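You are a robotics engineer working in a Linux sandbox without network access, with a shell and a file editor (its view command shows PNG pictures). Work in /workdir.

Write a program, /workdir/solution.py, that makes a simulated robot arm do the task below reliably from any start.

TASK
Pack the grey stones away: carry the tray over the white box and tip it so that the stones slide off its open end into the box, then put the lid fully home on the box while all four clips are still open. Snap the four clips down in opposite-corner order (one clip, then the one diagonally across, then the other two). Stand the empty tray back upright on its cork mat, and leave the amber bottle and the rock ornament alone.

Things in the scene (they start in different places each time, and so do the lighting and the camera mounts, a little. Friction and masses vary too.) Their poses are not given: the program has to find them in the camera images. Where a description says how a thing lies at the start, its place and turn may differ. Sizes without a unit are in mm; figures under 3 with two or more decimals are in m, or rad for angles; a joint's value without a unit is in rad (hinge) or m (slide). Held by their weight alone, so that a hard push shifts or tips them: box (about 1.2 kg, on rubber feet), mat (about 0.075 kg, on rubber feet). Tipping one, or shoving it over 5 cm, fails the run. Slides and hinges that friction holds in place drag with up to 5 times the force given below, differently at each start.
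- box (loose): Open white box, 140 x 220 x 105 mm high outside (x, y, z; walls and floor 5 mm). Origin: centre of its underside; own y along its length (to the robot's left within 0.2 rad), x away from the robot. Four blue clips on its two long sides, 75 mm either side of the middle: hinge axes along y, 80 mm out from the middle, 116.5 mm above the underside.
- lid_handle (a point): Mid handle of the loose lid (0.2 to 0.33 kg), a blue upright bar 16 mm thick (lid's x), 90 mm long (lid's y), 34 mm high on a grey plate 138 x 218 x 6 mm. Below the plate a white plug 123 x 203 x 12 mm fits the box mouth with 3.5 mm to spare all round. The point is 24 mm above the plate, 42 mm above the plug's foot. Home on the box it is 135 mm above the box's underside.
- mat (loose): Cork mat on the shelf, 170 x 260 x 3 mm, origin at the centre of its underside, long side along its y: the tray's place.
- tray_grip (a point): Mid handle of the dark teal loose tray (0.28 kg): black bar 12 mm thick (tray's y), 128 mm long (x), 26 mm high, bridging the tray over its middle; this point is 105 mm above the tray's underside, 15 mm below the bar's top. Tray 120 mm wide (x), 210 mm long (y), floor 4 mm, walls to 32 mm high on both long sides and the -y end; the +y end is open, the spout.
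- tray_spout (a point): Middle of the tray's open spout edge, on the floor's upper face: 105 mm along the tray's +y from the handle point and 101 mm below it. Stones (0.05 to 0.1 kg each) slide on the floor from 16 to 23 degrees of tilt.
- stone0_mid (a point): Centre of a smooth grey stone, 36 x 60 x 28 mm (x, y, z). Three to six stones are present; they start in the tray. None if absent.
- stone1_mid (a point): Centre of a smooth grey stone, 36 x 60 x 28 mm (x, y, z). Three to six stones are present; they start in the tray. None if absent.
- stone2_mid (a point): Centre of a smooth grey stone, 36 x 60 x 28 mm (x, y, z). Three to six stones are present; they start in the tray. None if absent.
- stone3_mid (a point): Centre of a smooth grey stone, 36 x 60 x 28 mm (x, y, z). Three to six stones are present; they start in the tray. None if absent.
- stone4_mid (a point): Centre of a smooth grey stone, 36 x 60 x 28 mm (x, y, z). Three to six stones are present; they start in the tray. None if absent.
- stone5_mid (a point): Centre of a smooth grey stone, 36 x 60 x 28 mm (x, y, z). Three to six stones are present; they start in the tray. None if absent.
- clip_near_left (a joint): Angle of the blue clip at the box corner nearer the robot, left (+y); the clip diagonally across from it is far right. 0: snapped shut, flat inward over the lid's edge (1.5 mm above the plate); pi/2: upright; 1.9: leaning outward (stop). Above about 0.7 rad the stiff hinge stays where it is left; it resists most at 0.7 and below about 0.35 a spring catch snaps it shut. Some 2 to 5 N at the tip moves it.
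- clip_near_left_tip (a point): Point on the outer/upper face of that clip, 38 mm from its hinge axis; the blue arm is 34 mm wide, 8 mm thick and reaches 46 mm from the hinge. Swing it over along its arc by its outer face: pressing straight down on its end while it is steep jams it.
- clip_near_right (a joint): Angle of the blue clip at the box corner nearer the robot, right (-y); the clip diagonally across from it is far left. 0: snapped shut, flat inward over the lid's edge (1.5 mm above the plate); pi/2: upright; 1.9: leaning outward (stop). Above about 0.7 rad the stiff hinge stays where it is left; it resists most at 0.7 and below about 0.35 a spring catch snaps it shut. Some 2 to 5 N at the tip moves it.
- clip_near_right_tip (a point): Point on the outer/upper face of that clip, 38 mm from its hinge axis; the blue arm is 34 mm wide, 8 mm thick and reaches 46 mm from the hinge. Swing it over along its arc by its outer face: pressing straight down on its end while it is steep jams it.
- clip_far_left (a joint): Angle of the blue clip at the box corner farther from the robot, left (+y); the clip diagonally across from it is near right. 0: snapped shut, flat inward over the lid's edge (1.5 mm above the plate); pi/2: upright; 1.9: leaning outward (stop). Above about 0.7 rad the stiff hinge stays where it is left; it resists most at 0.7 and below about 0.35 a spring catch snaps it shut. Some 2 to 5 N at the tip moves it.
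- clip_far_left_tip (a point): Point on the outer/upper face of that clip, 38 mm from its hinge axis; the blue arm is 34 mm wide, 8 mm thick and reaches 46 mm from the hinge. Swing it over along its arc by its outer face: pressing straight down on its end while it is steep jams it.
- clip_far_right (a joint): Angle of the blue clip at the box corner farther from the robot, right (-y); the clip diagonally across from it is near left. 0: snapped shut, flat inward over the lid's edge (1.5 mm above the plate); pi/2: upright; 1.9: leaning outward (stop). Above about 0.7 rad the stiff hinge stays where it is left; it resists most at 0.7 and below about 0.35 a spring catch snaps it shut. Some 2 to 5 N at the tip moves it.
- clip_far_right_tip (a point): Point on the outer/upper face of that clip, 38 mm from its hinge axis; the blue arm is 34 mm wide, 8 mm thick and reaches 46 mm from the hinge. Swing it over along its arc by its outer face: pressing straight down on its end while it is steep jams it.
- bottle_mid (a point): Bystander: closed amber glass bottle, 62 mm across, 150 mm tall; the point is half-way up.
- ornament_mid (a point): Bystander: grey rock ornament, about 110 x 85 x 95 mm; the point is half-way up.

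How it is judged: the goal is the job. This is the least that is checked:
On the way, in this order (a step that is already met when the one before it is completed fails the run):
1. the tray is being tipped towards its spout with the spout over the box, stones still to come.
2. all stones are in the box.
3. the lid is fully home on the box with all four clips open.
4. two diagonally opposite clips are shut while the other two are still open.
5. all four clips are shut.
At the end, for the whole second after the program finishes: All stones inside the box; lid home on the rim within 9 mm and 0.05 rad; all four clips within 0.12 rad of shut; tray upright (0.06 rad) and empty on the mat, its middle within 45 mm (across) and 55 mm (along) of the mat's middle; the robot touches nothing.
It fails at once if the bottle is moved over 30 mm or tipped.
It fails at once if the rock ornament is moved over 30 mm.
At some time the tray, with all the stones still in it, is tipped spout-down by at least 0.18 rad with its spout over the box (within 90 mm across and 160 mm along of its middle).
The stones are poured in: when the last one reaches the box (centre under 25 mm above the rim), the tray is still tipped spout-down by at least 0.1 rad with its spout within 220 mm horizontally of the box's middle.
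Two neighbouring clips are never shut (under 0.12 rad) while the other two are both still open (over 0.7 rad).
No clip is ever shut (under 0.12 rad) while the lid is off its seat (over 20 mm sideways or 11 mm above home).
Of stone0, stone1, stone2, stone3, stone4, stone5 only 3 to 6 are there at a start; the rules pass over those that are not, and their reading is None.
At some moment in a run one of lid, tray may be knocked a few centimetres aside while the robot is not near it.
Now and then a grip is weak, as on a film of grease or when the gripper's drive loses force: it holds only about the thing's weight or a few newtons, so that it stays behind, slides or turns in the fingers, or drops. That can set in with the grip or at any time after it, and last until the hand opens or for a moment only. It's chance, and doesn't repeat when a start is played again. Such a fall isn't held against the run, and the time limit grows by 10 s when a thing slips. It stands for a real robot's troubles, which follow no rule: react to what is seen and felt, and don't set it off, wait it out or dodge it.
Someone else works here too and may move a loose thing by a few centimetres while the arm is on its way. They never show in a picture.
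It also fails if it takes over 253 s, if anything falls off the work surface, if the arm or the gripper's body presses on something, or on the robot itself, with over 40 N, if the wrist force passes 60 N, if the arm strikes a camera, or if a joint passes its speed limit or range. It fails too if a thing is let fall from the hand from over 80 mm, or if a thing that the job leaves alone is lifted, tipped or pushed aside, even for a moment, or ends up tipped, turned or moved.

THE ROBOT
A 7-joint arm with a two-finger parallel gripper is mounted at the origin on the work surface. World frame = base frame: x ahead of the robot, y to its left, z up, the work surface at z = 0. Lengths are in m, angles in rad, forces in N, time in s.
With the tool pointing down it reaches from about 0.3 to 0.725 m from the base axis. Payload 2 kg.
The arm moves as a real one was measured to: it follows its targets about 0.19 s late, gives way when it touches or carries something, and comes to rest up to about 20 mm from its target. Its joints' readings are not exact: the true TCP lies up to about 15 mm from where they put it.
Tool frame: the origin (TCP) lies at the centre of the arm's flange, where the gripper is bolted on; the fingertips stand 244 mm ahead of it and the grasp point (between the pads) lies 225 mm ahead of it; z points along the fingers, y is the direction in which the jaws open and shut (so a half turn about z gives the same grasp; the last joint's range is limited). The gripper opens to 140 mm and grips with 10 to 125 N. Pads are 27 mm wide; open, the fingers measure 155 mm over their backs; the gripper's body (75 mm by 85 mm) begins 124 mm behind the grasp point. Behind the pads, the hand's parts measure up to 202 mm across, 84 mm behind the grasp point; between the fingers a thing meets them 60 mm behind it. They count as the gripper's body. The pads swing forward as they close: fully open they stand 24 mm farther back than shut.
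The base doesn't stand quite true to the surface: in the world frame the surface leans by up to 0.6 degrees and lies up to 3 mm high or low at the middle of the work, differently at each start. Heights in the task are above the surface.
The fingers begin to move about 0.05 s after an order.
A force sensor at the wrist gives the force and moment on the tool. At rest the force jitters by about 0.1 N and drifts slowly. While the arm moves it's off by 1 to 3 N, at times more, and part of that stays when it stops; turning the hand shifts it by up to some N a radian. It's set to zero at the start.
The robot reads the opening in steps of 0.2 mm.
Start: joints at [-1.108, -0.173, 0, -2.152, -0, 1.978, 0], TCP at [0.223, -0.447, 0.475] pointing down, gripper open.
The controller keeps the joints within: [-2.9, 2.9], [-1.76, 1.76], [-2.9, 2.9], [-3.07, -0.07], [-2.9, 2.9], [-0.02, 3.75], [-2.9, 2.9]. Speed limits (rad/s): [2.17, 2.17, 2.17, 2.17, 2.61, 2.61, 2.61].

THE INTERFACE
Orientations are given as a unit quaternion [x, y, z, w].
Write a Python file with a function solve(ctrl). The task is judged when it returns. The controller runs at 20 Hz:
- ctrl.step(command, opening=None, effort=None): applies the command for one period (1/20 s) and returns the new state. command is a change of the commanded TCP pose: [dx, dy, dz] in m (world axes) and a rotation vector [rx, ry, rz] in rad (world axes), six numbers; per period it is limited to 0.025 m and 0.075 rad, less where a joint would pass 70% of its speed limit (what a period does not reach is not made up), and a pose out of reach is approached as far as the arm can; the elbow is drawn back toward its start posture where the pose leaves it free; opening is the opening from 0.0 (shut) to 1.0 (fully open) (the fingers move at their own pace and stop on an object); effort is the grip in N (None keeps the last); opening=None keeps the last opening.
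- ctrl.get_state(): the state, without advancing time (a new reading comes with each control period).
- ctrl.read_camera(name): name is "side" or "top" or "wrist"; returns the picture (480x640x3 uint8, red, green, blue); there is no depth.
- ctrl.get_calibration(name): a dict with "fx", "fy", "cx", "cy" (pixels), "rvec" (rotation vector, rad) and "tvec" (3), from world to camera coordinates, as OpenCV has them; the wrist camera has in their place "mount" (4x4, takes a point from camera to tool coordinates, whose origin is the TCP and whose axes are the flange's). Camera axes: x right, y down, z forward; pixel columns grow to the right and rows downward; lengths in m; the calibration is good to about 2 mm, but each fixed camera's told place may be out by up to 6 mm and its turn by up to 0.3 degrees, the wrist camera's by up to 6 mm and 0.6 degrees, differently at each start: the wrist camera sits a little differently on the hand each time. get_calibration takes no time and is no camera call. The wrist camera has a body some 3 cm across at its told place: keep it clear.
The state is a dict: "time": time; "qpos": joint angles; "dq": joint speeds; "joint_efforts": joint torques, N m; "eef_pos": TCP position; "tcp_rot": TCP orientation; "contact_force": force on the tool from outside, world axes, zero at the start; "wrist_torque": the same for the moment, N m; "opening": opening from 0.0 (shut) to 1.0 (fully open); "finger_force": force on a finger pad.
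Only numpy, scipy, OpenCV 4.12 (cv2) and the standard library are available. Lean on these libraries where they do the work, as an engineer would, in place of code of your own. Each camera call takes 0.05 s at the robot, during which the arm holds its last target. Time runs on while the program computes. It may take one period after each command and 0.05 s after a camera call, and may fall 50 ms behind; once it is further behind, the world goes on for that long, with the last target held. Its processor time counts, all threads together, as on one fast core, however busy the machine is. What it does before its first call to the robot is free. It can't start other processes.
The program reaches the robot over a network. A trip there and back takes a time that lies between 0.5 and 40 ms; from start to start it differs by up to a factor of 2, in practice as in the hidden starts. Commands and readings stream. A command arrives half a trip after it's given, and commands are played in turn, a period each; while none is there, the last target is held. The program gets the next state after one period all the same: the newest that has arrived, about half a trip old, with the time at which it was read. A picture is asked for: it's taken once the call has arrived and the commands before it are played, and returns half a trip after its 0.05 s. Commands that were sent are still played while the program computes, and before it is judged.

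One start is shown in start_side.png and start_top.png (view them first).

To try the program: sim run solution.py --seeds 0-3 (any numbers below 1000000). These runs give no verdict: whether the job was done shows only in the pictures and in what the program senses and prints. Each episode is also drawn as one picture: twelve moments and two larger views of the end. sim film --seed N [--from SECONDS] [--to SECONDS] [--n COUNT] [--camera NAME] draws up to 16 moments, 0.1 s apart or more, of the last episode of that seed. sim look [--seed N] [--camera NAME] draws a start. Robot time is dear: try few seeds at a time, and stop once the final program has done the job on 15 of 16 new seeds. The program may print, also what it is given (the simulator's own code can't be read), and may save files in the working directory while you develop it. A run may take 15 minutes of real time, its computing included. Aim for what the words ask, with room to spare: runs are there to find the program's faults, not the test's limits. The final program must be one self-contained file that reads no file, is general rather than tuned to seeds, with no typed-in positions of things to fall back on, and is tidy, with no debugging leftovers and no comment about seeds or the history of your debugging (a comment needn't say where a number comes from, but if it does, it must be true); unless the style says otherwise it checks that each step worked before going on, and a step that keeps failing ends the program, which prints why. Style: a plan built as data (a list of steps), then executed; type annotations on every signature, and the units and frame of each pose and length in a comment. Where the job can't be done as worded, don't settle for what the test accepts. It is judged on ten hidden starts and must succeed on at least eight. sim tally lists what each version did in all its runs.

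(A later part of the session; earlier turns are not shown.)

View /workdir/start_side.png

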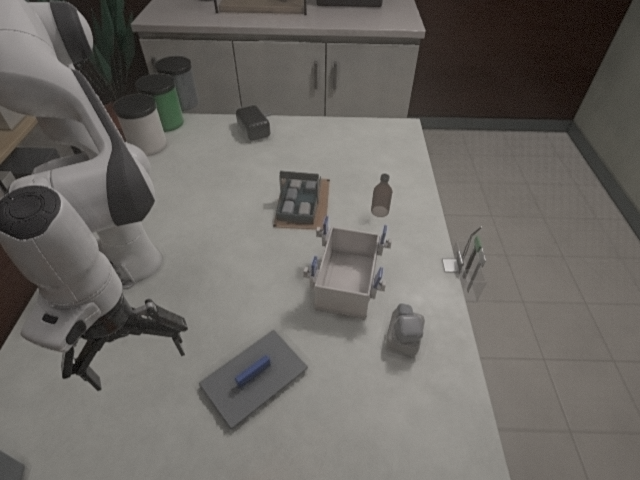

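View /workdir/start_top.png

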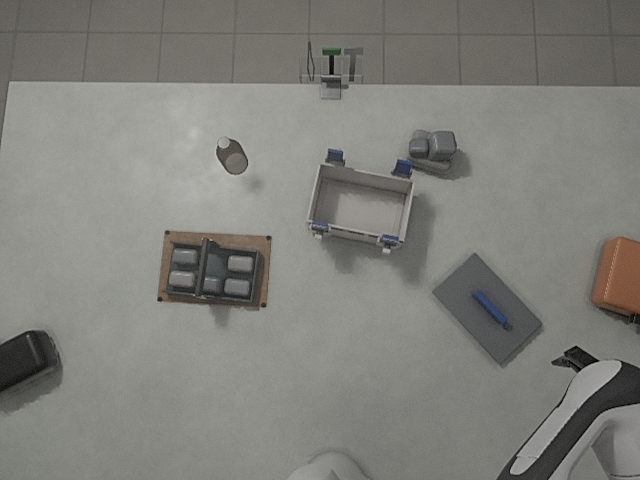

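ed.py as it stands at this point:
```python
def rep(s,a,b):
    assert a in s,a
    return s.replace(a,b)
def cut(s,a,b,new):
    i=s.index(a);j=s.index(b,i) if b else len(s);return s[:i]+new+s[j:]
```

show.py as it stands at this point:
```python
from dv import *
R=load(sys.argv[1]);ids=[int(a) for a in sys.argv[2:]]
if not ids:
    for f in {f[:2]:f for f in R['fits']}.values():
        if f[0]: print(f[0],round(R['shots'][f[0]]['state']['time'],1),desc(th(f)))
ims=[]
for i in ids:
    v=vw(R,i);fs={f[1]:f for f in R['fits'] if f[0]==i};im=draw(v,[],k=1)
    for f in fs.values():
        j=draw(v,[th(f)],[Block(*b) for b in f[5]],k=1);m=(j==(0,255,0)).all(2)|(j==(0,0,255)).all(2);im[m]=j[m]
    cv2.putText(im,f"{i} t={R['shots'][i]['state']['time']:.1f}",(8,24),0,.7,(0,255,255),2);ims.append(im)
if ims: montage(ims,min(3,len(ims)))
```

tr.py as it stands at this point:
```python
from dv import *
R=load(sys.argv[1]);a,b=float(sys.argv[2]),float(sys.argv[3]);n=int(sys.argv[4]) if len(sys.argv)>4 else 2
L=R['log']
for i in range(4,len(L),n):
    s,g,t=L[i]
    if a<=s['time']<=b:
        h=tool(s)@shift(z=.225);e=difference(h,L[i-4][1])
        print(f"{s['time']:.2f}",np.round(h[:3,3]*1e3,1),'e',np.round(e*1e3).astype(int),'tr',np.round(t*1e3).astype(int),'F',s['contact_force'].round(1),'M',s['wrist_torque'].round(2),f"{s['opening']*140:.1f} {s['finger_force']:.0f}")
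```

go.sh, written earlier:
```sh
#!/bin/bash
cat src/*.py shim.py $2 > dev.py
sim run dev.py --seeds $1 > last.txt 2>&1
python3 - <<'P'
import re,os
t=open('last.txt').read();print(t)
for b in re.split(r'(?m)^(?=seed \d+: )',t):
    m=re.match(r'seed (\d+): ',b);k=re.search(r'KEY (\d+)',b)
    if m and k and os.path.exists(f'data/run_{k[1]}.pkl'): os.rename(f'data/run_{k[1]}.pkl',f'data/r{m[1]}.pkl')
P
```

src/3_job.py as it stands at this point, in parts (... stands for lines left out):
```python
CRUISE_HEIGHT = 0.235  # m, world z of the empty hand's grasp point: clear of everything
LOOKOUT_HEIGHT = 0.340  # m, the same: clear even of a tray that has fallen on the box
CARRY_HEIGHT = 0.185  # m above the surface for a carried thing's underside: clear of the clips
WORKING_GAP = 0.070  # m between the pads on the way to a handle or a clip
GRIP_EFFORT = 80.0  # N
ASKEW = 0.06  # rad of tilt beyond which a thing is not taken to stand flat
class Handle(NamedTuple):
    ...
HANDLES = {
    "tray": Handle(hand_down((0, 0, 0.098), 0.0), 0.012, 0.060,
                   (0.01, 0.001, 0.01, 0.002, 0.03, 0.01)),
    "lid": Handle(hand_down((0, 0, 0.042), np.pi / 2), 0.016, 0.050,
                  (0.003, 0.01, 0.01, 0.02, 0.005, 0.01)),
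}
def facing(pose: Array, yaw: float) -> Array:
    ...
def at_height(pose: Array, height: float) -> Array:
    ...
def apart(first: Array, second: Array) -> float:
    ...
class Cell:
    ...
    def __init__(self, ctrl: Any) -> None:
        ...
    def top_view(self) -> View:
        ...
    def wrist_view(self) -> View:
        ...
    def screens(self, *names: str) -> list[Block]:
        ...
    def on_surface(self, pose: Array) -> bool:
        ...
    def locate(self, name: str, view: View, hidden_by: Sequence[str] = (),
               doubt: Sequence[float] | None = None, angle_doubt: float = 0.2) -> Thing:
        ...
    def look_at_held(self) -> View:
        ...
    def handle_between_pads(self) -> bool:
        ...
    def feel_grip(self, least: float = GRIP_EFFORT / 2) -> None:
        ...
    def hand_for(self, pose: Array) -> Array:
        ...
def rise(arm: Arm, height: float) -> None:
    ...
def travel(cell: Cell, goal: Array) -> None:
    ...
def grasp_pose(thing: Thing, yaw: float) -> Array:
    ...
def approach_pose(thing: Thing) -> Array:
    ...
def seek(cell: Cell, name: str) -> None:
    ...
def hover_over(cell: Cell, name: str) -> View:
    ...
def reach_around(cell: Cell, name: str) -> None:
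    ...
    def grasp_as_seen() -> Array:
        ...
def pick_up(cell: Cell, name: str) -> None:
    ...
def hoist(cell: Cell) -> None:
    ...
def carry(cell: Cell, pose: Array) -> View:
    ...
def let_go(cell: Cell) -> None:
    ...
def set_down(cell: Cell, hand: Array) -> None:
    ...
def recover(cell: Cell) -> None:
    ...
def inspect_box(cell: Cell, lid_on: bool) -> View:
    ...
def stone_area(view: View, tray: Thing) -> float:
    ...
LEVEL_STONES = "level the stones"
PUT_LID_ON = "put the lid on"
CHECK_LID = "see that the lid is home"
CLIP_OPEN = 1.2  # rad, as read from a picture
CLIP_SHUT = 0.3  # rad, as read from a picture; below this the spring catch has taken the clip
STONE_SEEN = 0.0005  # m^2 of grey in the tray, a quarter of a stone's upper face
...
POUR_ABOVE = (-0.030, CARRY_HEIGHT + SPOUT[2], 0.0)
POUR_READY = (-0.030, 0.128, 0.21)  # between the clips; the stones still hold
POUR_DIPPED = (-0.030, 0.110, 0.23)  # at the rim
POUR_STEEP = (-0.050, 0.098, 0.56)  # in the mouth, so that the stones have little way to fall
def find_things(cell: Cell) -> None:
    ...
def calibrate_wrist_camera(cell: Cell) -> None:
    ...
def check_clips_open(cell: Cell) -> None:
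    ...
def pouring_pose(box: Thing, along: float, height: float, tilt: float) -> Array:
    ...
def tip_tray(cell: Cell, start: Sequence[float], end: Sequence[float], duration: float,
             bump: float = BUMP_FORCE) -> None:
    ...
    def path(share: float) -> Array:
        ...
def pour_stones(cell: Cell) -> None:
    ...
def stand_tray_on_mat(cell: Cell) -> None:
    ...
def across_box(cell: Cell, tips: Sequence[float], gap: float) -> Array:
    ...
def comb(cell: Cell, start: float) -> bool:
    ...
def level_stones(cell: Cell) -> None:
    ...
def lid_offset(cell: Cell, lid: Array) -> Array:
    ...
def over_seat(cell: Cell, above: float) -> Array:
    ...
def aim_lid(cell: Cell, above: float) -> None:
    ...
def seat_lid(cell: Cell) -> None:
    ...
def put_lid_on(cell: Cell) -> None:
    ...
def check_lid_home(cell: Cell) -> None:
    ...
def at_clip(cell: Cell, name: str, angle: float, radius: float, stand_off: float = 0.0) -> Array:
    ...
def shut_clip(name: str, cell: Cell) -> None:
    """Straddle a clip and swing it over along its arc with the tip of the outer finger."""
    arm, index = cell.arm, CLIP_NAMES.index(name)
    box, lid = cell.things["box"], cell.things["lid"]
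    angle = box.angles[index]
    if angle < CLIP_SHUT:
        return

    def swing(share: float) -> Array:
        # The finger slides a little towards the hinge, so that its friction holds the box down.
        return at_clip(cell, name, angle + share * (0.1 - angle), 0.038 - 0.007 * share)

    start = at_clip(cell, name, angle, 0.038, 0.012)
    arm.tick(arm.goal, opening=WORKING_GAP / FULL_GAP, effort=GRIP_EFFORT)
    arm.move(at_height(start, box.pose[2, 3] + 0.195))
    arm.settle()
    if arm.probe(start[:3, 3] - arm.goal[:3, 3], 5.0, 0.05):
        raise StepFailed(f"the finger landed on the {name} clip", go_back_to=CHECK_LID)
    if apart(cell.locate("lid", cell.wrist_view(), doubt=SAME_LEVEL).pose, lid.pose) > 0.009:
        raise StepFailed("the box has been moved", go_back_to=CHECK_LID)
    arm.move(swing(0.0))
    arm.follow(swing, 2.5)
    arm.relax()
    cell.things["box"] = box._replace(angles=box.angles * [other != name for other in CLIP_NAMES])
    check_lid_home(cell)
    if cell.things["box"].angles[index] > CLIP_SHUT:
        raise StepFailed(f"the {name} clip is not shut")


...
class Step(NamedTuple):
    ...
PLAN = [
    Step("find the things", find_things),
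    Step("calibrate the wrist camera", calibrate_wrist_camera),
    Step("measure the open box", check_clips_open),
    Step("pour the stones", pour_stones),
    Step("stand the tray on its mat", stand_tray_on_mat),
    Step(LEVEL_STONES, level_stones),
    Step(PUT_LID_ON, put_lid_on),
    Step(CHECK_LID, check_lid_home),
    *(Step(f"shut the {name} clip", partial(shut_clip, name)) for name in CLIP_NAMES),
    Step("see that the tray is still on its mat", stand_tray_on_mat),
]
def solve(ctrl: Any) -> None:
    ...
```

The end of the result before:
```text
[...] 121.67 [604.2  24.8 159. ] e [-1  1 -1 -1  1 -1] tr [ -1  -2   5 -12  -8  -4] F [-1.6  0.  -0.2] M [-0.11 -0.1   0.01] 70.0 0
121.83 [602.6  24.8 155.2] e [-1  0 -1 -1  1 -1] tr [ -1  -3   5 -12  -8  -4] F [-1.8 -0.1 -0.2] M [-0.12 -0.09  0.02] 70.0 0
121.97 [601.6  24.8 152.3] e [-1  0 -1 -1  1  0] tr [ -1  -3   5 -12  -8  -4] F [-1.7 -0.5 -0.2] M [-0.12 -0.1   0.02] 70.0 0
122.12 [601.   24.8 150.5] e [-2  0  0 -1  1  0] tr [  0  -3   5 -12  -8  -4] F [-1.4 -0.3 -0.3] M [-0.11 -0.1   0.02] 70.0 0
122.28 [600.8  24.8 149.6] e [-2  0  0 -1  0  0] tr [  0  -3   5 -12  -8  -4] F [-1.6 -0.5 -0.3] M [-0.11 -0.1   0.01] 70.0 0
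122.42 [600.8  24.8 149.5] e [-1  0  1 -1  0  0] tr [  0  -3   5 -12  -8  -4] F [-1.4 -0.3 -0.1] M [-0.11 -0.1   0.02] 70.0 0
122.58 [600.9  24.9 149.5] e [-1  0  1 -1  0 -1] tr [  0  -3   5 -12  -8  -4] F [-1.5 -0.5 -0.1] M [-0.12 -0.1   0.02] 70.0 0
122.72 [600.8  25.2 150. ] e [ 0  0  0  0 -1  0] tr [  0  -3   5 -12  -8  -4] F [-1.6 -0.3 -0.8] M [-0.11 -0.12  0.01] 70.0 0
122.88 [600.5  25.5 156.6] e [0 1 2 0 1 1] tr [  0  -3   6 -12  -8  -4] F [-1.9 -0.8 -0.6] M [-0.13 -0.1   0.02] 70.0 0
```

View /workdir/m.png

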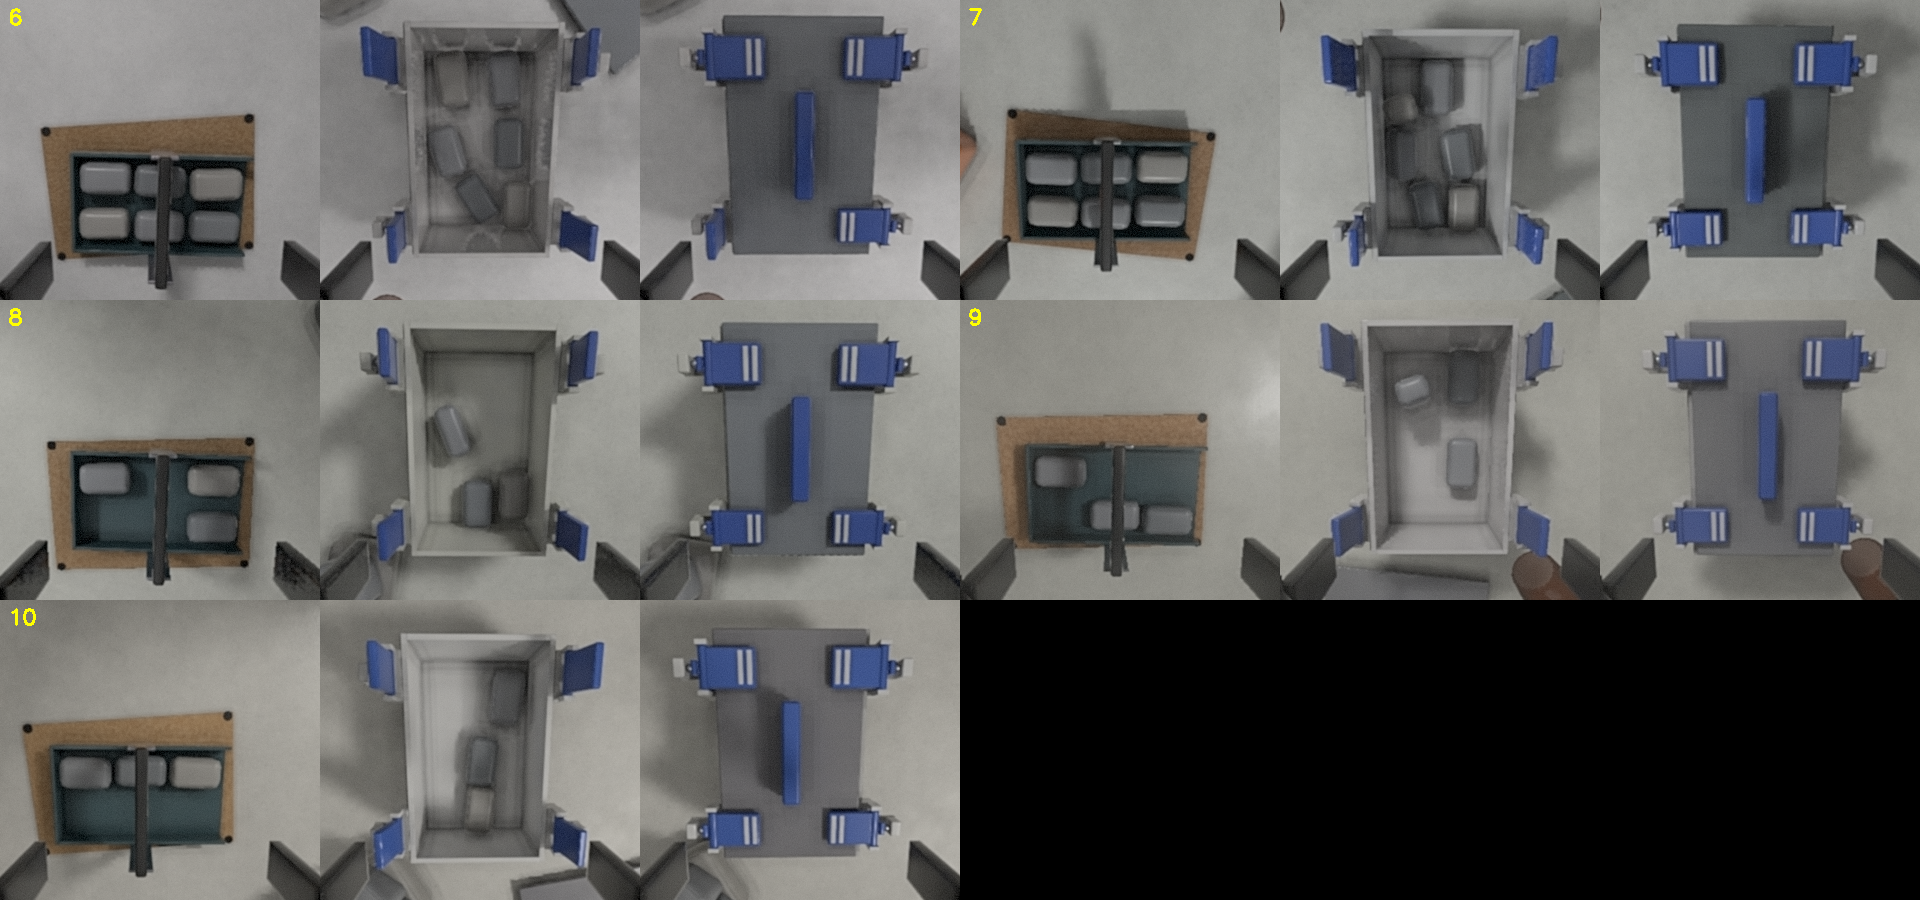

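```bash
cd /workdir; python3 - <<'E'
from ed import *
s=open('src/3_job.py').read()
s=rep(s,"(0.1 - angle), 0.038 - 0.007 * share","(0.15 - angle), 0.038 - 0.005 * share")
s=rep(s,"0.038, 0.012)","0.038, 0.016)")
s=rep(s,"    arm.follow(swing, 2.5)\n","    with contextlib.suppress(Blocked):  # the finger may land hard as the clip snaps\n        arm.follow(swing, 2.8)\n")
open('src/3_job.py','w').write(s)
E
cat > drop.py <<'E'
_D={'n':0,'done':set()}
_step=_W.step
def _cond(k,c):
    if not c.held or c.arm.watch is None: return None
    p=np.linalg.inv(c.things['box'].pose)@c.arm.hand()@c.in_hand; d=np.hypot(*p[:2,3]); t=tilt_of(p)
    M=_MODES[k]
    if c.held=='tray':
        if M[0]=='transit' and p[2,3]>.17 and d<.26: return 't'
        if M[0]=='above' and p[2,3]>.17 and d<.14: return 't'
        if M[0]=='ready' and t>.2 and d<.15: return 't'
        if M[0]=='steep' and t>.54 and d<.17: return 't'
        if M[0]=='high' and p[2,3]>.18: return 't'
    else:
        if M[1]=='edge' and p[2,3]>.16 and d<.13: return 'l'
        if M[1]=='near' and p[2,3]>.16 and d<.04: return 'l'
        if M[1]=='high' and p[2,3]>.18: return 'l'
        if M[1]=='above' and p[2,3]<.165 and d<.01: return 'l'
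def _s(s,*a,**k):
    key='%d'%(abs(s.c.get_calibration('top')['tvec'][0])*1e7)
    w=_cond(key,_C[0])
    if w and w not in _D['done']: _D['done'].add(w); _D['n']=7; print('INJECT',w,_C[0].arm.state['time'])
    if _D['n']>0:
        _D['n']-=1; k=dict(k,opening=(0.125 if _D['n'] else 0.))
    return _step(s,*a,**k)
_W.step=_s
PLAN[:]=PLAN[:8]
E
cat > mk.py <<'E'
import pickle,sys
M={}
for a in sys.argv[1:]:
    n,t,l=a.split(':');M['%d'%(abs(pickle.load(open(f'data/s{n}.pkl','rb'))['cal']['top']['tvec'][0])*1e7)]=(t,l)
open('drop_now.py','w').write(f'_MODES={M}\n'+open('drop.py').read())
E
python3 mk.py 11:ready:edge 12:high:near; ./go.sh 11-12 drop_now.py
```

```text
seed 11: ran (123.56 s, 18.18 s of it while the program computed)
  peaks (forces smoothed over 0.04 s; joint_speed as a share of its limit): {'wrist_N': 7.21, 'joint_speed': 0.54}; upsets: ['tray knocked at 27.7 s']
  printed:
      0.0 s  done: find the things
      6.4 s  done: calibrate the wrist camera
      7.8 s  done: measure the open box
    INJECT t 26.0
     26.1 s  failed: pour the stones: the grip on the tray has given way
     58.2 s  done: pour the stones
     67.7 s  done: stand the tray on its mat
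     80.8 s  done: level the stones
    INJECT l 93.175
     93.3 s  failed: put the lid on: the grip on the lid has given way
    DBG aim [-0.2  2.1] 0.96
    DBG aim [0.1 0.6] 0.94
    DBG seated 0 [1.7 1.3 0.1]
    120.4 s  done: put the lid on
    DBG lid offset [ 3.8  0.1 -1.2] [-0.028  0.004] [1.48 1.57 1.85 1.67]
    121.8 s  done: see that the lid is home
    The job is done.
    KEY 61993
seed 12: stopped at 103.52 s: the arm or the gripper's body pressed on something with over 40 N (gripper body on clip_far_right_c2) (103.52 s, 16.95 s of it while the program computed)
  peaks (forces smoothed over 0.04 s; joint_speed as a share of its limit): {'wrist_N': 10.13, 'joint_speed': 0.55}; upsets: ['lid knocked at 14.1 s']
  printed:
      0.0 s  done: find the things
      6.7 s  done: calibrate the wrist camera
      8.1 s  done: measure the open box
    INJECT t 19.4833
     19.6 s  failed: pour the stones: the grip on the tray has given way
     48.1 s  done: pour the stones
     57.6 s  done: stand the tray on its mat
     70.0 s  done: level the stones
    INJECT l 82.7333
     82.8 s  failed: put the lid on: the grip on the lid has given way
seed 11 drawn, picture: /workdir/pics/film_31_11.png
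seed 12 drawn, picture: /workdir/pics/film_31_12.png
2 run
```

```bash
cd /workdir; ls -t data | head -3; mv data/run_*.pkl data/r12.pkl; python3 show.py 11 | sed -n 8,50p; python3 show.py 12 | tail -9; python3 tr.py 12 99 104 3; sim film --seed 12 --from 82.5 --to 103.5 --n 12;  python3 show.py 11 9 10 12 17 23 24; cp m.png m1.png; python3 show.py 12 $(python3 show.py 12 | tail -6 | cut -d' ' -f1)
```

View /workdir/m1.png

View /workdir/m.png

```text
r11.pkl
r9.pkl
r8.pkl
7 22.9 box [532.9 -70.4   3.6] yaw -0.205 n [-0.001  0.005] [1.49 1.55 1.82 1.66] s=0.85
8 25.4 tray [ 505.7 -198.   149.1] yaw -0.204 n [0.042 0.198] [] s=0.82
8 25.4 box [534.3 -70.    6.6] yaw -0.199 n [-0.004  0.007] [1.49 1.55 1.82 1.66] s=0.83
9 29.9 tray [ 520.4 -207.2   78.3] yaw -0.209 n [-0.175 -0.708] [] s=0.76
10 38.6 tray [ 513.3 -203.6   71.4] yaw -0.232 n [-0.181 -0.679] [] s=0.76
11 40.6 tray [ 513.2 -214.6   79.3] yaw -0.238 n [-0.185 -0.654] [] s=0.77
12 43.9 tray [ 511.4 -209.1   76.3] yaw -0.168 n [-0.093 -0.692] [] s=0.74
13 45.8 tray [ 515.8 -213.3  104.4] yaw -0.285 n [-0.25  -0.633] [] s=0.78
14 49.1 tray [ 504.8 -201.4  185.9] yaw -0.201 n [ 0.101 -0.02 ] [] s=0.77
14 49.1 box [532.3 -71.2   2.1] yaw -0.213 n [-0.002  0.006] [1.49 1.55 1.82 1.66] s=0.81
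15 52.1 tray [ 502.  -198.3  148. ] yaw -0.212 n [0.046 0.201] [] s=0.78
15 52.1 box [532.9 -70.3   7.8] yaw -0.203 n [-0.003  0.007] [1.49 1.55 1.82 1.66] s=0.83
16 56.8 tray [ 505.1 -209.8  197. ] yaw -0.205 n [0.106 0.523] [] s=0.78
17 61.5 tray [569.6 271.3 180.1] yaw -0.223 n [-0.004  0.011] [] s=0.82
17 61.5 mat [541.3 282.3   0.9] yaw -0.243 n [-0.  0.] [] s=0.90
18 67.7 tray [539.1 280.4   8.8] yaw -0.249 n [-0.003  0.001] [] s=0.90
18 67.7 mat [539.8 283.2   2.9] yaw -0.242 n [-0.003  0.001] [] s=0.91
19 71.5 box [533.4 -69.4   4. ] yaw -0.213 n [-0.005  0.011] [1.49 1.56 1.82 1.66] s=0.81
20 84.1 lid [ 412.8 -374.9    7. ] yaw 1.393 n [0.    0.002] [] s=0.95
21 86.0 lid [ 414.1 -373.7    4.8] yaw 1.401 n [-0.006  0.003] [] s=0.93
22 88.1 lid [ 414.2 -373.2    4.4] yaw 1.402 n [-0.008  0.004] [] s=0.91
23 89.8 lid [ 415.3 -375.2   32.9] yaw 1.407 n [-0.014  0.004] [] s=0.93
24 96.6 lid [ 516.  -144.4  106.5] yaw -0.080 n [-0.02   0.031] [] s=0.93
25 103.8 lid [ 516.4 -142.4  107.2] yaw -0.076 n [-0.029  0.038] [] s=0.92
26 105.4 lid [ 516.2 -140.5  108.2] yaw -0.073 n [-0.033  0.031] [] s=0.91
27 107.9 lid [ 516.2 -139.2  108.7] yaw -0.069 n [-0.037  0.025] [] s=0.90
28 109.5 lid [ 514.8 -139.5  140.4] yaw -0.078 n [-0.04   0.018] [] s=0.94
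29 113.7 lid [532.2 -67.4 164.6] yaw -0.207 n [-0.007  0.02 ] [] s=0.93
29 113.7 box [533.2 -67.3   4.1] yaw -0.213 n [-0.005  0.011] [1.49 1.56 1.82 1.66] s=0.96
30 116.0 lid [531.6 -65.7 137. ] yaw -0.211 n [0.002 0.016] [] s=0.88
30 116.0 box [533.3 -66.7   4.3] yaw -0.213 n [-0.006  0.011] [1.5  1.56 1.82 1.66] s=0.94
31 121.8 lid [536.4 -68.9  96.2] yaw -0.215 n [-0.032  0.021] [] s=0.94
31 121.8 box [533.2 -69.2   4.4] yaw -0.213 n [-0.006  0.011] [1.48 1.57 1.85 1.67] s=0.85
picture: /workdir/pics/part_3_12.png
mv: cannot stat 'data/run_*.pkl': No such file or directory
Traceback (most recent call last):
  File "/workdir/show.py", line 2, in <module>
    R=load(sys.argv[1]);ids=[int(a) for a in sys.argv[2:]]
  File "/workdir/dv.py", line 17, in load
    def load(n): return pickle.load(open(f'data/r{n}.pkl','rb'))
                                    ~~~~^^^^^^^^^^^^^^^^^^^^^^^
FileNotFoundError: [Errno 2] No such file or directory: 'data/r12.pkl'
Traceback (most recent call last):
  File "/workdir/tr.py", line 2, in <module>
    R=load(sys.argv[1]);a,b=float(sys.argv[2]),float(sys.argv[3]);n=int(sys.argv[4]) if len(sys.argv)>4 else 2
  File "/workdir/dv.py", line 17, in load
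    def load(n): return pickle.load(open(f'data/r{n}.pkl','rb'))
                                    ~~~~^^^^^^^^^^^^^^^^^^^^^^^
FileNotFoundError: [Errno 2] No such file or directory: 'data/r12.pkl'
Traceback (most recent call last):
  File "/workdir/show.py", line 2, in <module>
    R=load(sys.argv[1]);ids=[int(a) for a in sys.argv[2:]]
  File "/workdir/dv.py", line 17, in load
    def load(n): return pickle.load(open(f'data/r{n}.pkl','rb'))
                                    ~~~~^^^^^^^^^^^^^^^^^^^^^^^
FileNotFoundError: [Errno 2] No such file or directory: 'data/r12.pkl'
Traceback (most recent call last):
  File "/workdir/show.py", line 2, in <module>
    R=load(sys.argv[1]);ids=[int(a) for a in sys.argv[2:]]
  File "/workdir/dv.py", line 17, in load
    def load(n): return pickle.load(open(f'data/r{n}.pkl','rb'))
                                    ~~~~^^^^^^^^^^^^^^^^^^^^^^^
FileNotFoundError: [Errno 2] No such file or directory: 'data/r12.pkl'
```

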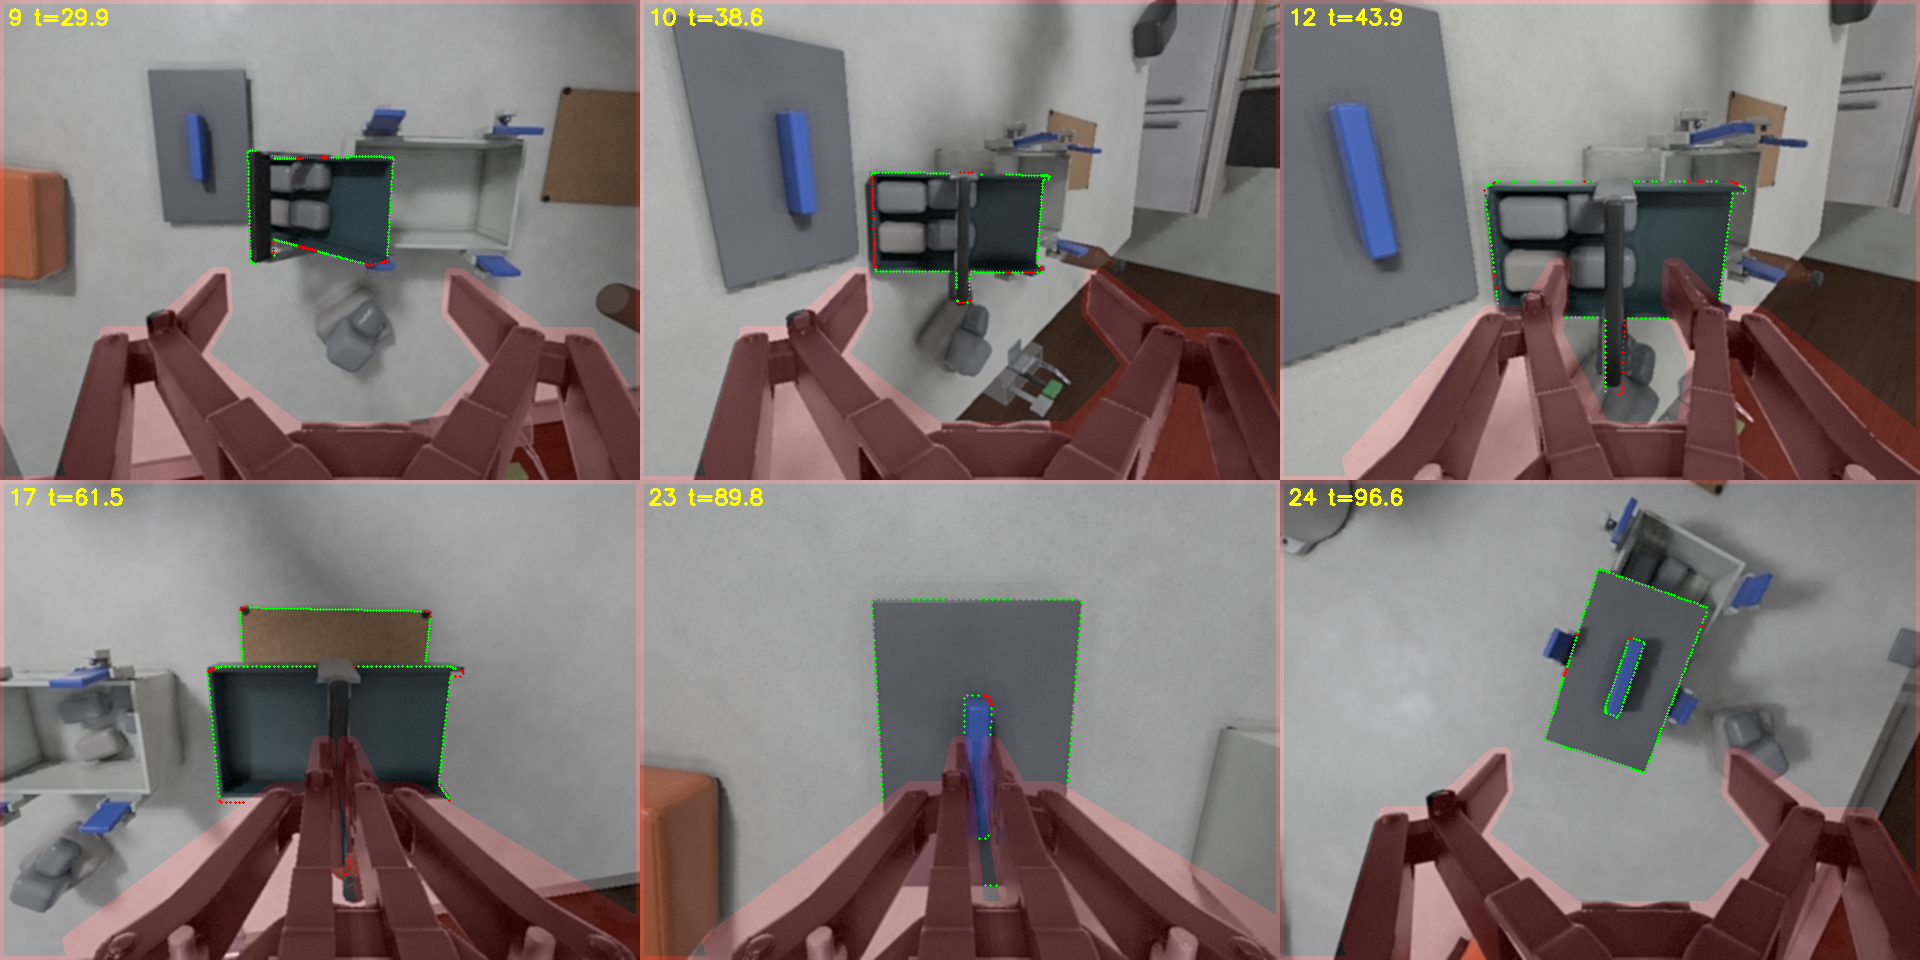

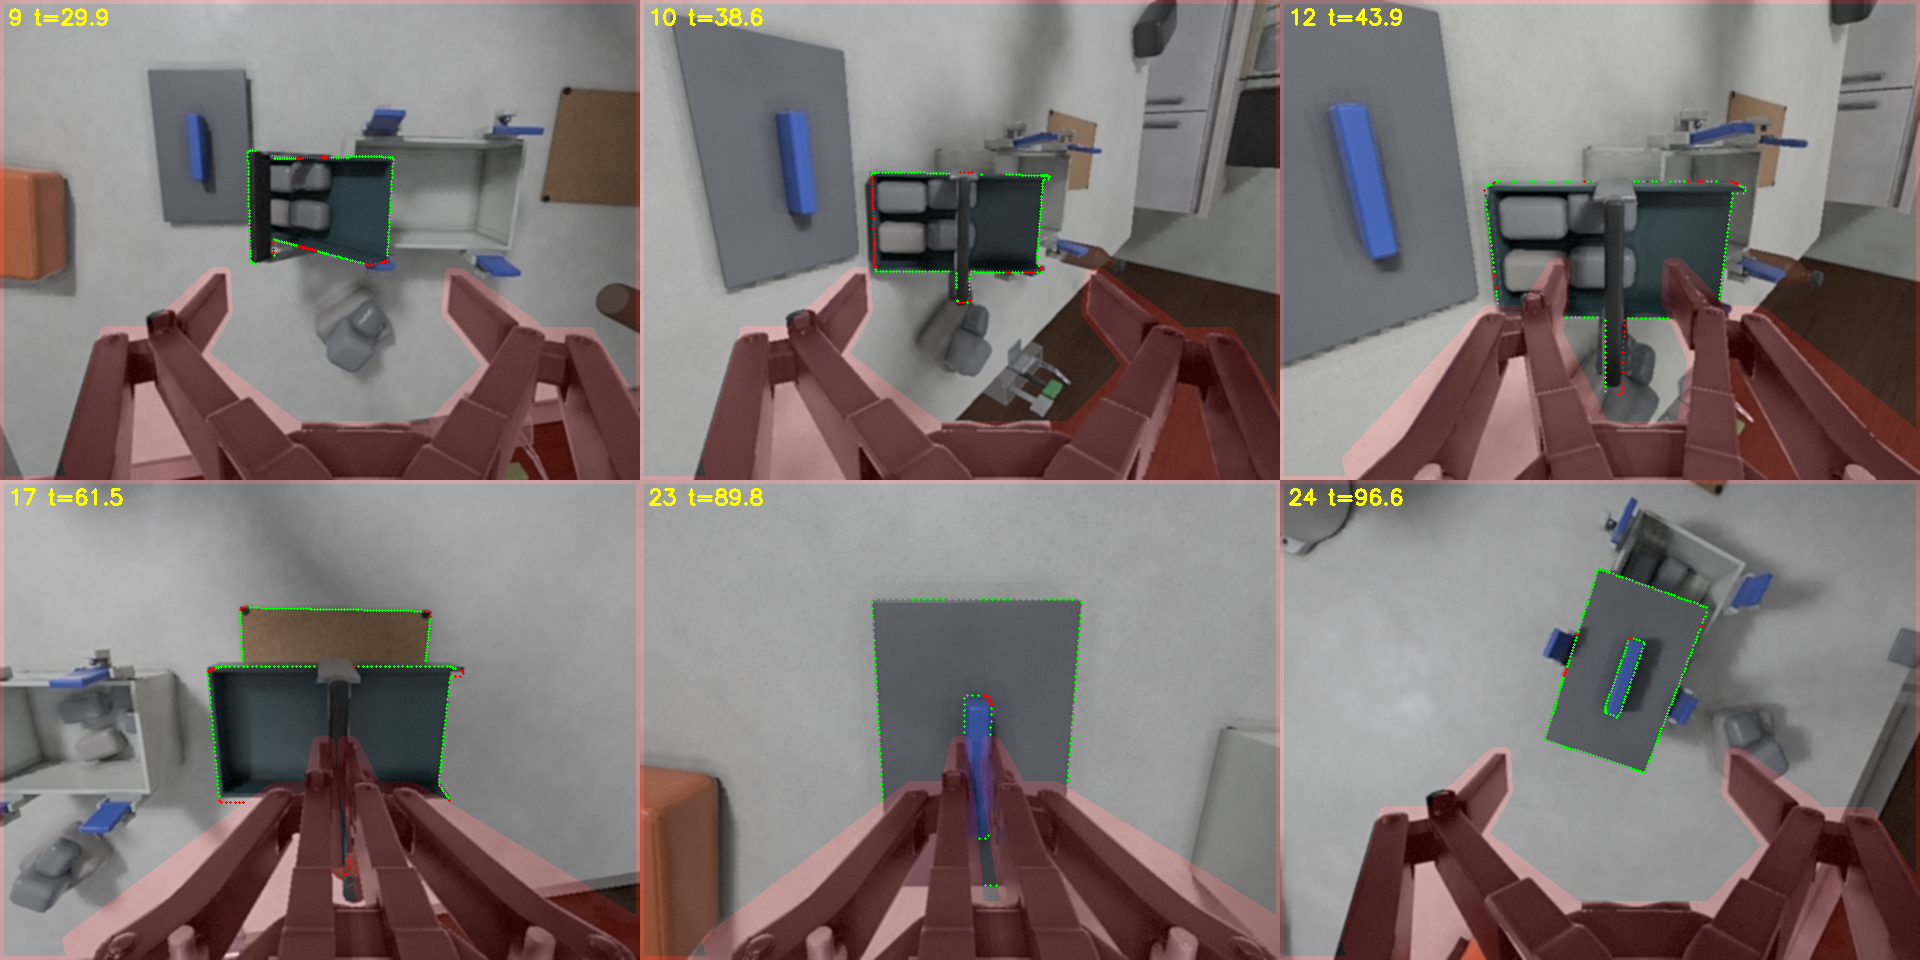

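View /workdir/pics/part_3_12.png

View /workdir/pics/film_31_12.png

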